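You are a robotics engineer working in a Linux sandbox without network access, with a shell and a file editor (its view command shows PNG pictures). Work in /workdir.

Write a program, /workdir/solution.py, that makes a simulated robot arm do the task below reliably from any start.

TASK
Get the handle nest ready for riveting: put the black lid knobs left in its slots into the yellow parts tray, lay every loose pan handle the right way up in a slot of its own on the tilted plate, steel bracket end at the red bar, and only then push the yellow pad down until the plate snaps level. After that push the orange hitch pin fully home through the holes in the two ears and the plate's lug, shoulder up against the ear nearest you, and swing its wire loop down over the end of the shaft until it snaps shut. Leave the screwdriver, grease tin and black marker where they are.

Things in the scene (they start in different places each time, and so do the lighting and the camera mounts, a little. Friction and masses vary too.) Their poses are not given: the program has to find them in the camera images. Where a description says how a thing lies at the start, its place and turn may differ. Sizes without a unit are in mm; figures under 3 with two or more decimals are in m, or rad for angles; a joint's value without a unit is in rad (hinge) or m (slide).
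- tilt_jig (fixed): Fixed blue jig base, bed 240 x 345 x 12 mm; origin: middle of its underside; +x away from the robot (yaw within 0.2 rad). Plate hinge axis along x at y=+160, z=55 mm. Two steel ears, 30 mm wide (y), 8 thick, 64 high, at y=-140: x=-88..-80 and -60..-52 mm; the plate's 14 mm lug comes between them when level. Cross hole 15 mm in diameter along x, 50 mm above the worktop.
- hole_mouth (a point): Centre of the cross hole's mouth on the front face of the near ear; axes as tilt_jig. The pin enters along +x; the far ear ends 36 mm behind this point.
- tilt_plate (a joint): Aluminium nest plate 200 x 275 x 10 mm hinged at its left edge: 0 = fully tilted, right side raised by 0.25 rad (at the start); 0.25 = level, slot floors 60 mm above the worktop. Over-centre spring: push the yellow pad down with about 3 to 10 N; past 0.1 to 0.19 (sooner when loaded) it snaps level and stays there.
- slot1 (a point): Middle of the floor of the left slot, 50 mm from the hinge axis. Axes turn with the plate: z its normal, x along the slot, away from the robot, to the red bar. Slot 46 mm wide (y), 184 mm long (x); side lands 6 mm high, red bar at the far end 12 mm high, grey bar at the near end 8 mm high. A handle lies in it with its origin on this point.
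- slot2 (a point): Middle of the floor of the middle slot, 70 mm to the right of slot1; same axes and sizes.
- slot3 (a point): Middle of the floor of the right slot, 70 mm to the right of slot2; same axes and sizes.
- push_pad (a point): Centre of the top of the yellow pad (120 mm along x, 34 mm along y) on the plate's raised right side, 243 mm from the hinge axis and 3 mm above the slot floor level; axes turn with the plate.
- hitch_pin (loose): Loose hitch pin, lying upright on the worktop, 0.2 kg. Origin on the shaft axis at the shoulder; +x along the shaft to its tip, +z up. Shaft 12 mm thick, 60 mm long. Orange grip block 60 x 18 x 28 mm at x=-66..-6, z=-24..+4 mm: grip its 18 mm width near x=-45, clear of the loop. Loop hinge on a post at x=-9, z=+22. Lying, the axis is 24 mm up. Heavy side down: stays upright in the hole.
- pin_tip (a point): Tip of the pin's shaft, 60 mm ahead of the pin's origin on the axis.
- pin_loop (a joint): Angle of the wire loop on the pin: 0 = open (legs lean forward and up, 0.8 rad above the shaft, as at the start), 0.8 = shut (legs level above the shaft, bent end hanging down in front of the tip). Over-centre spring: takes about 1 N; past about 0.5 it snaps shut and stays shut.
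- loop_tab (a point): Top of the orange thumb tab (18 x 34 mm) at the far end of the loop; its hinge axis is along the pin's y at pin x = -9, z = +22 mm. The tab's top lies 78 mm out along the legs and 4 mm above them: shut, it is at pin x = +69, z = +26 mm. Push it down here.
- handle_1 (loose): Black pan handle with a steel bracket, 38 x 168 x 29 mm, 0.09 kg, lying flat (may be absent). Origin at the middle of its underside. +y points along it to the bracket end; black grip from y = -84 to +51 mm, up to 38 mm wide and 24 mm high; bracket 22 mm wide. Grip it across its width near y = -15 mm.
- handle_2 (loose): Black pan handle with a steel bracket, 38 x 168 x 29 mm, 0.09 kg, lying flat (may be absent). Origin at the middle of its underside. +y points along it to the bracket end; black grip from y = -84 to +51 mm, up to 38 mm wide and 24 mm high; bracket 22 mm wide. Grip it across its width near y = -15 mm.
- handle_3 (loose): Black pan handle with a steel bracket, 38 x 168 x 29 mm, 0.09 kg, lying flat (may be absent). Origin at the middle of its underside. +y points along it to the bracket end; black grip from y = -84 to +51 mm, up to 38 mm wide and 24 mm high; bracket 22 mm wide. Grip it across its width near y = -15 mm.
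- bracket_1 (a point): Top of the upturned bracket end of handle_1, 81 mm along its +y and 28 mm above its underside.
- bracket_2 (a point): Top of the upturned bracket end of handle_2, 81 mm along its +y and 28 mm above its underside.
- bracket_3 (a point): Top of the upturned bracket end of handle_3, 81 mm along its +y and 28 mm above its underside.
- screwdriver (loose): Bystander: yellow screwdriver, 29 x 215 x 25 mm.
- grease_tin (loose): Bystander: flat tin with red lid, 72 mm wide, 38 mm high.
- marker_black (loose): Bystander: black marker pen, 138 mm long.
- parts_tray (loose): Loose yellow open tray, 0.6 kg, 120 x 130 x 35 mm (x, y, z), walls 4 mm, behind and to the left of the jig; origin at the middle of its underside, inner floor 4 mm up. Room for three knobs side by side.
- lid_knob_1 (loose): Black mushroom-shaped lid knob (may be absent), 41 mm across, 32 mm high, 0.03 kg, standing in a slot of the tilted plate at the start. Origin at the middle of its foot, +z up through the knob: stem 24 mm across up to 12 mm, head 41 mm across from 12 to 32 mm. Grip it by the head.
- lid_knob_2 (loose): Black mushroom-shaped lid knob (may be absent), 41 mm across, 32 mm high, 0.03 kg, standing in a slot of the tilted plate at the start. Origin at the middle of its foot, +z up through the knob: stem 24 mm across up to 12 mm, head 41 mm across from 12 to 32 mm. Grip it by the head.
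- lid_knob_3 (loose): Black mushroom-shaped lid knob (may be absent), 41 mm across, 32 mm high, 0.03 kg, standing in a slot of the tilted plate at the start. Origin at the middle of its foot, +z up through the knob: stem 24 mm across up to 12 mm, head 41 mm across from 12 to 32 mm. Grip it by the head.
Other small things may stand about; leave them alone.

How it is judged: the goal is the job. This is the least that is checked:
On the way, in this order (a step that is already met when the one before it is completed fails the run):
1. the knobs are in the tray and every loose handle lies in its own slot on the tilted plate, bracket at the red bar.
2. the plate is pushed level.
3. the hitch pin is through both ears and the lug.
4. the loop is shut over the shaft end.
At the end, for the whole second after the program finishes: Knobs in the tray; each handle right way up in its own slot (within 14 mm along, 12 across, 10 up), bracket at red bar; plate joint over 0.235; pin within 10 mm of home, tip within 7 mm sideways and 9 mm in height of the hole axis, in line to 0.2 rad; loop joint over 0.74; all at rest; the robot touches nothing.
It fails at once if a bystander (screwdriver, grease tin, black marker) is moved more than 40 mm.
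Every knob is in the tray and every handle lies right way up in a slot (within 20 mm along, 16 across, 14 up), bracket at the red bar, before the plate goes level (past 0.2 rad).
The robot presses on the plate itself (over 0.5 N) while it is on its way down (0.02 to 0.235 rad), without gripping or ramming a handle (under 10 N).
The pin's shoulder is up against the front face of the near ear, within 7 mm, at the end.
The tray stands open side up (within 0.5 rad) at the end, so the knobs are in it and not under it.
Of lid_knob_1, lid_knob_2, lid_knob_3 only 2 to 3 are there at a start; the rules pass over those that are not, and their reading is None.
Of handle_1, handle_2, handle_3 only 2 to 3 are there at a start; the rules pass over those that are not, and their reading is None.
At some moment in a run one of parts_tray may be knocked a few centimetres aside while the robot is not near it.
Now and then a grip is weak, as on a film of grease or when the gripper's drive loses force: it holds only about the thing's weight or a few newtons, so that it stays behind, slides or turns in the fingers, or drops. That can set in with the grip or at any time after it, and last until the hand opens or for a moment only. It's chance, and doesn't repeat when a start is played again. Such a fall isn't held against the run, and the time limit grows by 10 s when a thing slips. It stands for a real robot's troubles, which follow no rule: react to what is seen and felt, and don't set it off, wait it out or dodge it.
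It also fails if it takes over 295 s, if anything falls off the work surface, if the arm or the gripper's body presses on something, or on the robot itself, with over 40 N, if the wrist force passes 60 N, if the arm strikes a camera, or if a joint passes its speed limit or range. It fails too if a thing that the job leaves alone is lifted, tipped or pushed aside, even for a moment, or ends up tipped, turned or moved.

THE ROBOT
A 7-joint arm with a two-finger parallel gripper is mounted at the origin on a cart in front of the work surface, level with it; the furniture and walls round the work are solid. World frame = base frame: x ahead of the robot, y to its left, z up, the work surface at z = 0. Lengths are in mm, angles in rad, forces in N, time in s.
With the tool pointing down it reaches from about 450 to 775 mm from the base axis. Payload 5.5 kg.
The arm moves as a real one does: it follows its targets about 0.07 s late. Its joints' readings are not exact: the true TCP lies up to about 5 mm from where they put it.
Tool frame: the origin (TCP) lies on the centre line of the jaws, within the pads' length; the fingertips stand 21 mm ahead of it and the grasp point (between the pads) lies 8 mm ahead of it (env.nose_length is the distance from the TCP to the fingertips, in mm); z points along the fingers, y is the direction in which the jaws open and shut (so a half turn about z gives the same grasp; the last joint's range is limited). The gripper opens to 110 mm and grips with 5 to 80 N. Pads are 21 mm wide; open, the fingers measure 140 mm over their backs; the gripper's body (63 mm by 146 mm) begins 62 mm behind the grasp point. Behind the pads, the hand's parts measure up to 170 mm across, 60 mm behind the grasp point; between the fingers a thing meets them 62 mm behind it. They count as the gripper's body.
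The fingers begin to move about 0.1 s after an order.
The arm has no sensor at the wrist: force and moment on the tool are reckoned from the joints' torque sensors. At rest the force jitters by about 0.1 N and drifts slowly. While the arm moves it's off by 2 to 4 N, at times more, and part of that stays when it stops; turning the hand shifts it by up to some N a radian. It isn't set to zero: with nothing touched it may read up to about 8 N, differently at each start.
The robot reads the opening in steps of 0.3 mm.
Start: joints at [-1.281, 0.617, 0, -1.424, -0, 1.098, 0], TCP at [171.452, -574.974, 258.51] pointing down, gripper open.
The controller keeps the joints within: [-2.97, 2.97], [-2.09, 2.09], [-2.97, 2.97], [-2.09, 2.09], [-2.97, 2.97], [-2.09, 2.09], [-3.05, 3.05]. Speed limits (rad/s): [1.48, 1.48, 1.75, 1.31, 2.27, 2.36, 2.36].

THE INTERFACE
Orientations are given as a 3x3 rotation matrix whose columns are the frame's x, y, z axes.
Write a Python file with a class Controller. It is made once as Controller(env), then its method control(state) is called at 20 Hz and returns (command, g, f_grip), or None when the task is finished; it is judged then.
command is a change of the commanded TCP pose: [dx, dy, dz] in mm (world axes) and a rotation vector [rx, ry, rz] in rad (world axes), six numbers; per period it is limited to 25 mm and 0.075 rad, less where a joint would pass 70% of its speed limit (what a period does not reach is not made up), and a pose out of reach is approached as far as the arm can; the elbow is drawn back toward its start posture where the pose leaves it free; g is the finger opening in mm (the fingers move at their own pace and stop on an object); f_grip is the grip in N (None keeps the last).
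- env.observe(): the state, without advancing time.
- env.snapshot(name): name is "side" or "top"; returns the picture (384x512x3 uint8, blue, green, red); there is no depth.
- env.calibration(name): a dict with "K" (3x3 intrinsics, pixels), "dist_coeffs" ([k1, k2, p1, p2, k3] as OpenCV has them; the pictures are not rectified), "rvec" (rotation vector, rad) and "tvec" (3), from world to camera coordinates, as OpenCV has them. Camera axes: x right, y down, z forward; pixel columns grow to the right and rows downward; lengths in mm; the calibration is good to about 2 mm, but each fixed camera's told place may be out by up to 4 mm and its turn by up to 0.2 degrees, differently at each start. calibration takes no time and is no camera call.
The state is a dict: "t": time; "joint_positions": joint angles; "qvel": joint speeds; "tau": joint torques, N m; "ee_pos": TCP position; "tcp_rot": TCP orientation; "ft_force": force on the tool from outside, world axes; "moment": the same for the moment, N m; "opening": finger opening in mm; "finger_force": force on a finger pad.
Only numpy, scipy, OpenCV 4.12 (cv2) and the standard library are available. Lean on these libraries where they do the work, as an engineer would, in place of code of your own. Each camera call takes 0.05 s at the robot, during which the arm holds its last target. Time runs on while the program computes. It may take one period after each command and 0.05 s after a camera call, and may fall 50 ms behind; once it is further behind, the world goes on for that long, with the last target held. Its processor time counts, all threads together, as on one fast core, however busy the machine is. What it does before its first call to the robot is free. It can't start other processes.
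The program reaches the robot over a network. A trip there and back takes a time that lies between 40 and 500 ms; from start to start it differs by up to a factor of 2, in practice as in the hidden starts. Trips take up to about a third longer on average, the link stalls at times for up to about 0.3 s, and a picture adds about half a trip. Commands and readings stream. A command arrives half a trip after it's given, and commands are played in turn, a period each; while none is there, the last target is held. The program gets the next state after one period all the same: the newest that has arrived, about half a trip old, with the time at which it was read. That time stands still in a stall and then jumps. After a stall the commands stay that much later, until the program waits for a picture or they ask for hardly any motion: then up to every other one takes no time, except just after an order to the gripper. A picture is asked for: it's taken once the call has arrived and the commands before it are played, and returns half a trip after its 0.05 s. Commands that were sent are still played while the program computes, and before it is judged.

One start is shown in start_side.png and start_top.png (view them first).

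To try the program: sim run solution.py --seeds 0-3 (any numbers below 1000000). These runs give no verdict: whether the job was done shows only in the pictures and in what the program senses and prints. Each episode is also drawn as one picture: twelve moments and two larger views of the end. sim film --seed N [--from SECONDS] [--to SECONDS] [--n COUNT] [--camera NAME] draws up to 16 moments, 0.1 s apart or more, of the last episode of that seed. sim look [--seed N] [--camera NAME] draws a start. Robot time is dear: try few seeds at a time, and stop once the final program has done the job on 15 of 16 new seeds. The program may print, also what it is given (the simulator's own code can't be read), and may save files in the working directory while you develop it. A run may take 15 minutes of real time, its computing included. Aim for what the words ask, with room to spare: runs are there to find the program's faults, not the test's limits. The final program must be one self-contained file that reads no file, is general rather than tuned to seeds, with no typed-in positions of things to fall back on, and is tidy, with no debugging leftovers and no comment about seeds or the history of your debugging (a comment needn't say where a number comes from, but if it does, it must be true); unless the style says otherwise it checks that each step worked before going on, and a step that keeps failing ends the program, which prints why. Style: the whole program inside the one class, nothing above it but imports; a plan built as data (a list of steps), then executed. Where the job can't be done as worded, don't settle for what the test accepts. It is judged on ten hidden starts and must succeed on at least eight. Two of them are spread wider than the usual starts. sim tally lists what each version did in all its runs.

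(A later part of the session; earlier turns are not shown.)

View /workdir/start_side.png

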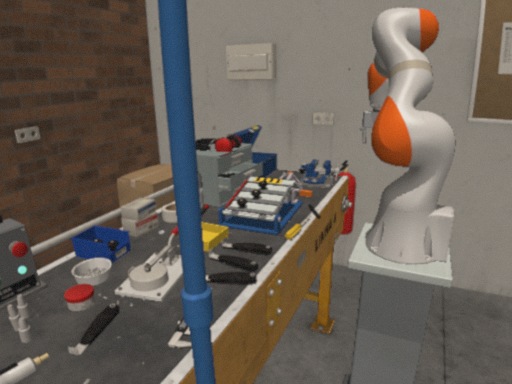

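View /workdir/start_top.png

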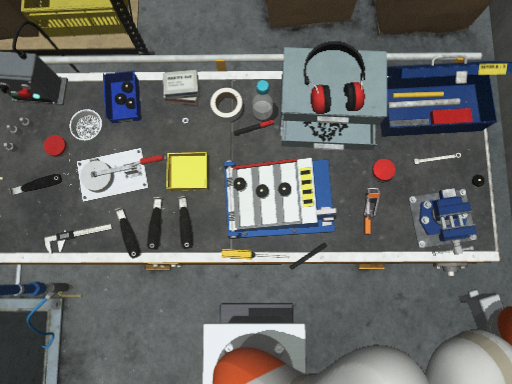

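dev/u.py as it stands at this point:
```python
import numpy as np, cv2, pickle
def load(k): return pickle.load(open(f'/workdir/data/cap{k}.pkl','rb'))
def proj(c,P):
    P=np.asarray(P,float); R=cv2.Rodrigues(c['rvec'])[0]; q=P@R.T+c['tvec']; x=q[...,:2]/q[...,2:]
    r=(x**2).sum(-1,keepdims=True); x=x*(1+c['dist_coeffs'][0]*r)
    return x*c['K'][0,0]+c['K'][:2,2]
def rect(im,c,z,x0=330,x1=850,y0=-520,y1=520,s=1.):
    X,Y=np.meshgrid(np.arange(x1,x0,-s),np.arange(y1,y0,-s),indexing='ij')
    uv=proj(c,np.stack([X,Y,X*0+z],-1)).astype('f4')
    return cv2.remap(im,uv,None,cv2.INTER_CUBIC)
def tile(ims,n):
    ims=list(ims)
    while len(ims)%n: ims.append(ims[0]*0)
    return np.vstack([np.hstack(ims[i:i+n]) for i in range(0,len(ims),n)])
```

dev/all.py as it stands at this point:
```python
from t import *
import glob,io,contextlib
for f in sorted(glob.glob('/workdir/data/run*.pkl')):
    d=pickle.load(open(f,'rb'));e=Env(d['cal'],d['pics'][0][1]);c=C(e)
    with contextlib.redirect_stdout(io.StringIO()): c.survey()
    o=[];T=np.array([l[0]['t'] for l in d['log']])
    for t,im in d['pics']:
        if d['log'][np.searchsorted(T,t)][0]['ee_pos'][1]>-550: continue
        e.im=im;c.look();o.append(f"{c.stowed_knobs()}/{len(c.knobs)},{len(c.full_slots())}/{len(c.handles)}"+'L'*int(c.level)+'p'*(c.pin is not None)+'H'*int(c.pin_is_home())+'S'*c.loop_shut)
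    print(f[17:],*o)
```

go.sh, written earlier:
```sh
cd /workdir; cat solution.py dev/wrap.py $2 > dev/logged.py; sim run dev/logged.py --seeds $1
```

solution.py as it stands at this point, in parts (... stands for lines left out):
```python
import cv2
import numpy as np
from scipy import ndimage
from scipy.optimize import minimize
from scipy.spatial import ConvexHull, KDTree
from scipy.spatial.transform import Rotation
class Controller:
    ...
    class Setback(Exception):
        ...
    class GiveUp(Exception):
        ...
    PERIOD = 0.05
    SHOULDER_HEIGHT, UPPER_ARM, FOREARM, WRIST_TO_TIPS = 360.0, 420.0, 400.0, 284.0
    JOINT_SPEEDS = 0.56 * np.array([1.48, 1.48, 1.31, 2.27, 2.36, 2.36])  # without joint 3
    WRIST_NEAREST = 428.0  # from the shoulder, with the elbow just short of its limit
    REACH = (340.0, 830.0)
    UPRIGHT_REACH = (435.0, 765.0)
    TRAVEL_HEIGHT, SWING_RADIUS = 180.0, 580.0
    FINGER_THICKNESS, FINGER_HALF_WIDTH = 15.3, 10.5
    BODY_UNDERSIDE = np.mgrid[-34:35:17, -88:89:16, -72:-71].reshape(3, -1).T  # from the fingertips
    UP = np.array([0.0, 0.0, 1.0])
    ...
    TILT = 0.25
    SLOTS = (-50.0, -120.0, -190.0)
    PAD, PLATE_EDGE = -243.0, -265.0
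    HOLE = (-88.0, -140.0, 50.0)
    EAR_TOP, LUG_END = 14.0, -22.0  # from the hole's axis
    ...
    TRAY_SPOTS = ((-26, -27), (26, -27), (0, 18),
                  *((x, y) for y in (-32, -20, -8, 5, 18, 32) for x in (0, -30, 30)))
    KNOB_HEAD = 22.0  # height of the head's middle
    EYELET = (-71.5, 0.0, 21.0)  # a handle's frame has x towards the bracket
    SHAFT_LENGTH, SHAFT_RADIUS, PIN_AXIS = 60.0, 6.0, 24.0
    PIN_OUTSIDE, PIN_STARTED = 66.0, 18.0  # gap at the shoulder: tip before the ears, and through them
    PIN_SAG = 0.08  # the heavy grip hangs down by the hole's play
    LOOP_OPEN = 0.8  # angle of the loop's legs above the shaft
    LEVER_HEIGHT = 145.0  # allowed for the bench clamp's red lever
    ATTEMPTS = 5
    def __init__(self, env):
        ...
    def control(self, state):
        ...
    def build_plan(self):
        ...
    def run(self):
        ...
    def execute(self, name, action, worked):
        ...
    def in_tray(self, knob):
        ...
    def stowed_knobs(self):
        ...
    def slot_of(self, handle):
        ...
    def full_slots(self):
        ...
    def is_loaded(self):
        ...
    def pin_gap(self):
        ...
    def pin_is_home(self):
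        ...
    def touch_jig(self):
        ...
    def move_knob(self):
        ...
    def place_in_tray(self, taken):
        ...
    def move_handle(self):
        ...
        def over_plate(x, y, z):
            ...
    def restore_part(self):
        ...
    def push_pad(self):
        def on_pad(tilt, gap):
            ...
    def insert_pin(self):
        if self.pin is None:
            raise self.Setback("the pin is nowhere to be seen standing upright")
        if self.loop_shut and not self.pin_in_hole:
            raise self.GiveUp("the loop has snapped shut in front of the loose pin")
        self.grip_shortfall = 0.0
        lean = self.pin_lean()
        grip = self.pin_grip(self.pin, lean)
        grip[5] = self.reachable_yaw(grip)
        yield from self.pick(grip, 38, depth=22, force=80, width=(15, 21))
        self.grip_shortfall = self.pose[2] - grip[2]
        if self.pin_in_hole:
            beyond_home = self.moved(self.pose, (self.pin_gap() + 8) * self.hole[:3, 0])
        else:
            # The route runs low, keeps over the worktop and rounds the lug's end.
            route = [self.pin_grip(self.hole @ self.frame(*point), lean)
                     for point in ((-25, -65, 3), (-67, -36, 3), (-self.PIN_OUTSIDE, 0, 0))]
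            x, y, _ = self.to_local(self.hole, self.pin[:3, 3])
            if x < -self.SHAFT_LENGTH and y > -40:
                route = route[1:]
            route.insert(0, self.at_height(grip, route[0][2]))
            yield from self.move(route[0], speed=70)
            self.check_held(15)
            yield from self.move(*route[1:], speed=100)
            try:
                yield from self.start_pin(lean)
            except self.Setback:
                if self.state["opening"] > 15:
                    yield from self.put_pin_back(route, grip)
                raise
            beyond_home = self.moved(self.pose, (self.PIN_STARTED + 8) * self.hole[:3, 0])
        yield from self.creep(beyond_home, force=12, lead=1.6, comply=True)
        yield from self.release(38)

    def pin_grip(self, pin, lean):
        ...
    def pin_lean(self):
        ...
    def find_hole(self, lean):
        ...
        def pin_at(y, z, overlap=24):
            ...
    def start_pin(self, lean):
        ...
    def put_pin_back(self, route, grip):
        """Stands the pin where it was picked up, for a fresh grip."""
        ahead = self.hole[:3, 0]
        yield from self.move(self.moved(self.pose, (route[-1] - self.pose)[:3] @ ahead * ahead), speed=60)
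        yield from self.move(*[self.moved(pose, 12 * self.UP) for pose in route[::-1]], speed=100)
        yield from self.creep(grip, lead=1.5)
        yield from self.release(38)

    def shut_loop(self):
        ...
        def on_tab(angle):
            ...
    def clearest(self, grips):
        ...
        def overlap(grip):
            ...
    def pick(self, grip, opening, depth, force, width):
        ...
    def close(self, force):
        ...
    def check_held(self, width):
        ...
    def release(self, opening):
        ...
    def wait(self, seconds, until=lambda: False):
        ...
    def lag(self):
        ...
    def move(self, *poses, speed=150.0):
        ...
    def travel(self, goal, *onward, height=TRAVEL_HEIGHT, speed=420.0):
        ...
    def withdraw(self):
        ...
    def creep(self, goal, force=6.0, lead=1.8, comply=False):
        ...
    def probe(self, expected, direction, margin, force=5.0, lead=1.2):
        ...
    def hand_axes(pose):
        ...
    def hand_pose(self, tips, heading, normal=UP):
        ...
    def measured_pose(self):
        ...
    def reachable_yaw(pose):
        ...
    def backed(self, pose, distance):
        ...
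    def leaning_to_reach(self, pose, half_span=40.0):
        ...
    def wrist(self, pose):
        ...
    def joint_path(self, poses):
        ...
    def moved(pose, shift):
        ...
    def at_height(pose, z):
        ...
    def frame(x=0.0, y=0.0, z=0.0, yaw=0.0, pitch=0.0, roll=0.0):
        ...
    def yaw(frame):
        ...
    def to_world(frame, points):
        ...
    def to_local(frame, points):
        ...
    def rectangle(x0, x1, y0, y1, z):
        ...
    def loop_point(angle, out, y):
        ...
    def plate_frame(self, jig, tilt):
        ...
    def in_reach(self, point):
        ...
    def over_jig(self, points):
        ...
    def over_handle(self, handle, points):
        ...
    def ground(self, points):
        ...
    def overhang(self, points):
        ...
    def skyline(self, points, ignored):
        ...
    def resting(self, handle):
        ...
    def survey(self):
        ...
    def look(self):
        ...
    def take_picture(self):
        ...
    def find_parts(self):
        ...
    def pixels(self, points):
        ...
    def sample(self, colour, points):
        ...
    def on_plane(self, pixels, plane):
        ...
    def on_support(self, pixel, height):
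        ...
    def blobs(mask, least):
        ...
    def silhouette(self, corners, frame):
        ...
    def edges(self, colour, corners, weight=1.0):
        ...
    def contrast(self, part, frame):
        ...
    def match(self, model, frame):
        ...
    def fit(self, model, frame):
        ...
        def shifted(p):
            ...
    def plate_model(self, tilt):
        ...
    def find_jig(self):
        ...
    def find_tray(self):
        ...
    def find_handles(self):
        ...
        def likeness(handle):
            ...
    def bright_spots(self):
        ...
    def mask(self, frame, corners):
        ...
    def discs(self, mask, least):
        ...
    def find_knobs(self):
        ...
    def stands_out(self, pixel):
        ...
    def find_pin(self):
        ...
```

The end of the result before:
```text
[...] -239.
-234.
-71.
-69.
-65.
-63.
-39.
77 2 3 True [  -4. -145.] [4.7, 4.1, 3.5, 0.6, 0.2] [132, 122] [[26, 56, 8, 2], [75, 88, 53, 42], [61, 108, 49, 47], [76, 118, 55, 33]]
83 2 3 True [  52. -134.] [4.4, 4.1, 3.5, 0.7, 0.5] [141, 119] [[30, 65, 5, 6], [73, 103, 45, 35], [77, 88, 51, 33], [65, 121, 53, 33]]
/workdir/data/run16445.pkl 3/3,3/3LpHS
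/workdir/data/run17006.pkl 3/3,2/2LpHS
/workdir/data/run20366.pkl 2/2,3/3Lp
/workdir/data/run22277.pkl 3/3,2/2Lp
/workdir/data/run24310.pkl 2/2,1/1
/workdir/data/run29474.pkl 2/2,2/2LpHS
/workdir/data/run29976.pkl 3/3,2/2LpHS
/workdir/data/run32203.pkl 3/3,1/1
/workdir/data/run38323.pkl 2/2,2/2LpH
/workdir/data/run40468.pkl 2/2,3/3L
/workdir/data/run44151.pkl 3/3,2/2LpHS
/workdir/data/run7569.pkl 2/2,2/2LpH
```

```bash
cd /workdir/dev; grep -E '\-([3-7][0-9])\.\]' lk.txt | cut -c1-30; python3 -c "
from u import *
o=[cv2.resize(cv2.imread(f'lk/pics/look_{k}.png')[150:260,310:400],None,fx=7,fy=7,interpolation=cv2.INTER_CUBIC) for k in (60,70)]
cv2.imwrite('/tmp/b.png',tile(o,2))"
```

View /tmp/b.png

```text
8 2 2 True [  1. -76.] [5.0, 4
11 2 3 True [ 66. -73.] [4.7, 
19 2 3 True [ 27. -76.] [4.3, 
34 2 3 True [ 35. -71.] [4.0, 
60 2 2 True [ 30. -71.] [4.6, 
61 2 2 True [ 19. -76.] [3.9, 
70 3 2 True [ 45. -63.] [4.9, 
75 2 3 True [ 74. -65.] [3.5, 
82 3 3 True [ 80. -79.] [4.4, 
86 3 2 True [  4. -69.] [3.2, 
88 2 2 True [-36. -79.] [3.6, 
95 2 3 True [-71. -39.] [3.8,
```

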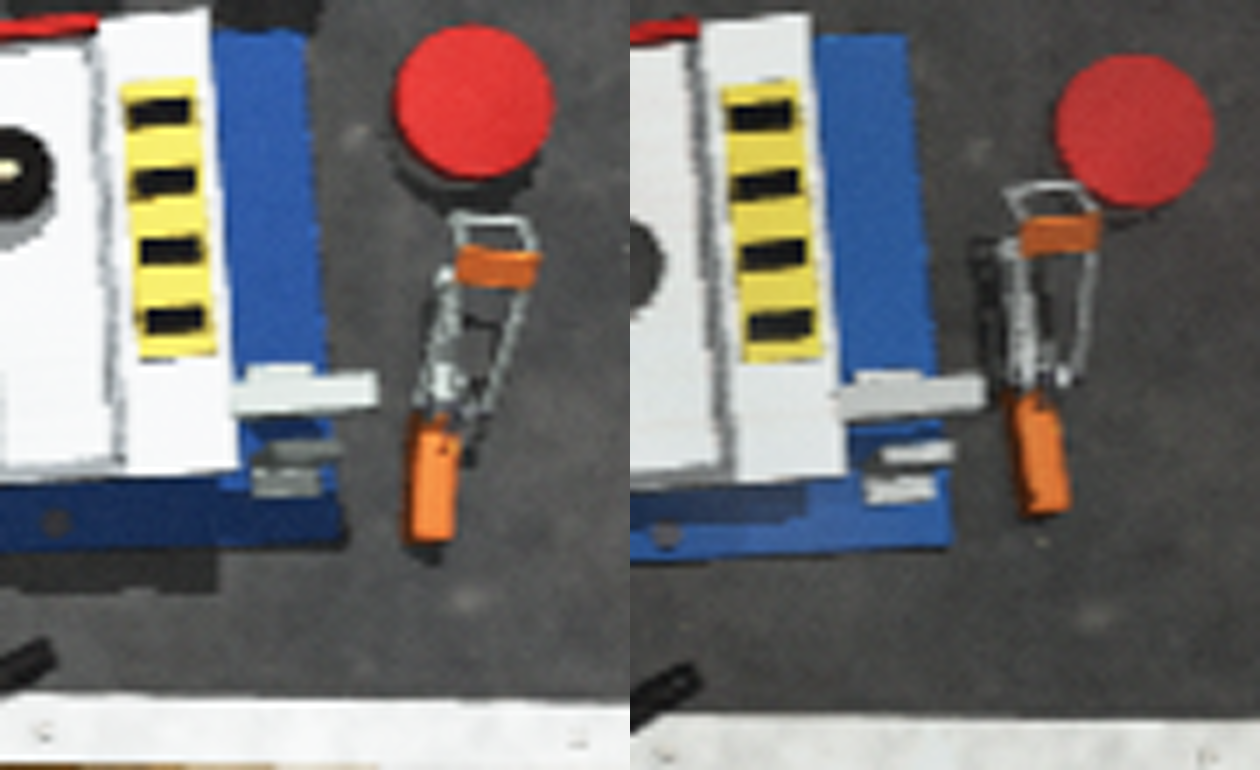

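```bash
cd /workdir; sed -i 's/self.pick(grip, 38,/self.pick(grip, 32,/; s/self.release(38)/self.release(32)/' solution.py; cd dev; python3 all.py >/dev/null && bash go.sh 538,545,565,590 | grep -v 'probe\| grip '
```

```text
seed 538: ran (157.54 s, 2.77 s of it while the program computed)
  peaks (forces smoothed over 0.04 s; joint_speed as a share of its limit): {'wrist_N': 15.02, 'joint_speed': 0.56}
  printed:
    id 23619
    Found 2 knobs and 2 handles.
      2.4+5.5 creep [ 511. -142.  107.] [ -1.67 -15.73   0.01] F [ 0.63 -7.93  0.55]
      10.3+5.7 creep [ 450. -173.  115.] [ 9.14 -0.97  0.07] F [ 6.16  0.85 -3.14]
      18.0+2.8 creep [429.  47.  84.] [ 0.03 -0.02  7.13] F [-1.68 -1.21 10.48]
    39.8 tray [650. 237.] K [[-85.0, -290.0], [-30.0, -34.0]] H [[-133.4, 272.2, 0.15], [-124.4, 108.9, 0.48]] False False
    59.4 tray [650. 237.] K [[24.0, -35.0], [-29.0, -34.0]] H [[-133.4, 272.1, 0.14], [-124.3, 108.9, 0.47]] False False
    82.1 tray [650. 237.] K [[24.0, -34.0], [-29.0, -34.0]] H [[-133.4, 272.2, 0.15], [2.5, -112.6, -0.02]] False False
    104.4 tray [650. 237.] K [[24.0, -35.0], [-29.0, -35.0]] H [[2.3, -112.6, -0.02], [3.4, -42.3, -0.02]] False False
      107.3+3.5 creep [ 522. -128.   68.] None F [-1.59 -2.47  6.05]
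    113.1 tray [650. 237.] K [[24.0, -35.0], [-29.0, -34.0]] H [[3.9, -42.8, -0.02], [1.8, -113.1, -0.02]] True (array([  86.3 , -262.83,  -26.  ]), False)
      137.2+5.1 creep [ 389. -171.   33.] [-3.15  0.41 -0.06] F [-14.3    1.7    3.06]
    145.0 tray [650. 237.] K [[24.0, -35.0], [-29.0, -34.0]] H [[3.9, -42.8, -0.02], [1.8, -113.1, -0.02]] True (array([-0.33,  4.43, -1.28]), False)
    155.3 tray [650. 237.] K [[24.0, -34.0], [-29.0, -34.0]] H [[3.8, -42.8, -0.02], [1.8, -113.2, -0.02]] True (array([-0.29,  1.95, -1.26]), True)
    Done.
seed 545: ran (140.53 s, 3.06 s of it while the program computed)
  peaks (forces smoothed over 0.04 s; joint_speed as a share of its limit): {'wrist_N': 15.31, 'joint_speed': 0.56}
  printed:
    id 22732
    Found 2 knobs and 2 handles.
      2.5+4.8 creep [ 558. -184.  107.] [  1.74 -14.89   0.03] F [ 0.39 -7.4   0.04]
      9.1+5.7 creep [ 505. -226.  115.] [6.61 0.78 0.05] F [ 8.27  1.24 -6.73]
      16.7+2.7 creep [434. -17.  84.] [ 0.04 -0.02  7.04] F [-3.62  0.22 15.73]
    37.9 tray [691. 202.] K [[-167.0, -247.0], [-25.0, -30.0]] H [[2.0, 211.0, -0.25], [-47.3, 314.5, 0.01]] False False
    55.8 tray [691. 202.] K [[-25.0, -30.0], [26.0, -33.0]] H [[-47.4, 314.5, 0.01], [2.0, 211.1, -0.26]] False False
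    75.9 tray [691. 202.] K [[-25.0, -30.0], [25.0, -33.0]] H [[-47.3, 314.5, 0.01], [3.0, -113.6, -0.01]] False False
    94.9 tray [691. 202.] K [[-25.0, -30.0], [25.0, -33.0]] H [[2.8, -42.8, -0.01], [3.1, -113.6, -0.01]] False False
      97.7+3.0 creep [ 566. -168.   68.] None F [-1.56 -1.62  7.48]
    102.9 tray [691. 202.] K [[-25.0, -30.0], [26.0, -33.0]] H [[3.0, -43.2, -0.0], [3.4, -114.1, -0.02]] True (array([ -12.57, -119.51,  -26.  ]), False)
      121.8+4.7 creep [ 456. -238.   32.] None F [-4.75 -0.7  -0.58]
    129.2 tray [691. 202.] K [[-25.0, -30.0], [25.0, -33.0]] H [[2.8, -43.3, 0.0], [3.2, -114.1, -0.02]] True (array([ 0.36, -0.1 , -1.38]), False)
    138.4 tray [691. 202.] K [[-25.0, -30.0], [25.0, -33.0]] H [[3.3, -114.1, -0.02], [2.9, -43.2, 0.0]] True (array([ 0.79, -0.67, -1.36]), True)
    Done.
seed 565: ran (178.51 s, 4.47 s of it while the program computed)
  peaks (forces smoothed over 0.04 s; joint_speed as a share of its limit): {'wrist_N': 16.78, 'joint_speed': 0.56}
  printed:
    id 34200
    Found 3 knobs and 2 handles.
      2.7+5.6 creep [ 552. -273.  107.] [  1.22 -17.78   0.04] F [ 1.19 -5.68 -0.59]
      10.7+4.9 creep [ 498. -316.  115.] [13.51  0.94  0.05] F [ 7.16  0.65 -4.15]
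      17.7+2.6 creep [ 444. -103.   84.] [ 0.05 -0.04  7.12] F [-1.38 -0.32  9.38]
    39.1 tray [667. 154.] K [[-132.0, -279.0], [-97.0, -341.0], [-28.0, -35.0]] H [[-22.1, 276.0, -0.11], [-50.3, 403.8, 0.02]] False False
    60.0 tray [667. 155.] K [[-97.0, -340.0], [-28.0, -35.0], [23.0, -35.0]] H [[-50.4, 403.7, 0.02], [-22.1, 275.9, -0.11]] False False
    79.8 tray [667. 154.] K [[-1.0, 5.0], [-28.0, -35.0], [23.0, -35.0]] H [[-50.2, 403.7, 0.02], [-22.3, 276.0, -0.11]] False False
    102.4 tray [667. 154.] K [[-1.0, 5.0], [-28.0, -35.0], [23.0, -35.0]] H [[-50.4, 403.7, 0.02], [3.4, -112.4, 0.0]] False False
    125.0 tray [667. 154.] K [[-1.0, 5.0], [-28.0, -35.0], [23.0, -35.0]] H [[4.5, -41.1, 0.03], [3.5, -112.3, 0.01]] False False
      127.6+4.6 creep [ 561. -257.   68.] None F [-0.3  -3.53  6.54]
    134.3 tray [667. 154.] K [[-1.0, 5.0], [-28.0, -35.0], [23.0, -35.0]] H [[4.0, -41.5, 0.04], [3.4, -112.2, 0.03]] True (array([ 45.57, -62.15, -26.  ]), False)
      137.2+7.3 creep [ 490. -383.    6.] None F [-3.76  0.11  1.04]
      157.9+5.4 creep [ 448. -322.   32.] [-4.23 -0.17 -0.22] F [-13.66  -0.16   5.  ]
    166.0 tray [667. 154.] K [[-1.0, 5.0], [-28.0, -35.0], [23.0, -35.0]] H [[4.1, -41.4, 0.04], [3.3, -112.2, 0.03]] True (array([ 0.4 ,  2.33, -1.3 ]), False)
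    175.9 tray [667. 154.] K [[-1.0, 5.0], [-28.0, -35.0], [23.0, -35.0]] H [[4.0, -41.4, 0.04], [3.2, -112.1, 0.03]] True (array([ 0.54,  1.  , -1.27]), True)
    Done.
seed 590: ran (162.84 s, 3.4 s of it while the program computed)
  peaks (forces smoothed over 0.04 s; joint_speed as a share of its limit): {'wrist_N': 15.8, 'joint_speed': 0.56}
  printed:
    id 35609
    Found 2 knobs and 3 handles.
      2.4+4.0 creep [ 556. -303.  107.] [  1.81 -15.     0.06] F [ 1.21 -9.78 -1.65]
      8.1+3.9 creep [ 504. -346.  115.] [14.91  1.82  0.04] F [ 6.58  0.87 -2.94]
      14.4+2.5 creep [ 440. -136.   84.] [ 0.06 -0.04  7.11] F [-1.    1.14 12.6 ]
    36.3 tray [690.  87.] K [[-103.0, -290.0], [-29.0, -32.0]] H [[-49.2, 382.2, -0.05], [-8.1, 269.4, -0.5], [-30.9, 467.3, -0.22]] False False
    54.2 tray [690.  87.] K [[22.0, -30.0], [-30.0, -31.0]] H [[-49.2, 382.2, -0.05], [-8.0, 269.5, -0.5], [-30.9, 467.2, -0.22]] False False
    75.1 tray [690.  87.] K [[22.0, -30.0], [-29.0, -31.0]] H [[4.0, -183.8, -0.01], [-49.2, 382.2, -0.05], [-30.9, 467.2, -0.22]] False False
    95.1 tray [690.  87.] K [[22.0, -30.0], [-29.0, -31.0]] H [[3.8, -181.9, 0.01], [4.2, -111.1, 0.03], [-31.0, 467.2, -0.22]] False False
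    115.8 tray [690.  87.] K [[23.0, -30.0], [-29.0, -32.0]] H [[3.9, -181.9, 0.01], [4.3, -43.4, -0.0], [4.2, -111.1, 0.03]] False False
      118.2+3.9 creep [ 564. -287.   68.] None F [-0.74 -3.61  6.74]
    124.1 tray [690.  87.] K [[22.0, -30.0], [-29.0, -31.0]] H [[3.8, -111.1, 0.03], [4.0, -43.6, -0.01], [4.2, -181.9, 0.02]] True (array([-71.04, -37.81, -26.  ]), False)
      144.1+4.6 creep [ 455. -357.   32.] [-4.39 -0.41 -0.21] F [-15.08  -1.81   4.03]
    151.5 tray [690.  87.] K [[22.0, -30.0], [-29.0, -31.0]] H [[3.7, -111.2, 0.03], [4.3, -181.9, 0.02], [4.1, -43.7, -0.01]] True (array([ 0.06,  3.98, -1.26]), False)
      153.9+2.2 creep [ 525. -343.  116.] None F [-0.82 -1.38  3.26]
    160.6 tray [690.  87.] K [[22.0, -30.0], [-29.0, -31.0]] H [[3.7, -111.1, 0.03], [4.3, -181.9, 0.02], [4.0, -43.7, -0.01]] True (array([ 0.17,  1.83, -1.27]), True)
    Done.
seed 538 drawn, picture: /workdir/pics/film_38_538.png
seed 545 drawn, picture: /workdir/pics/film_38_545.png
seed 565 drawn, picture: /workdir/pics/film_38_565.png
seed 590 drawn, picture: /workdir/pics/film_38_590.png
4 run
```

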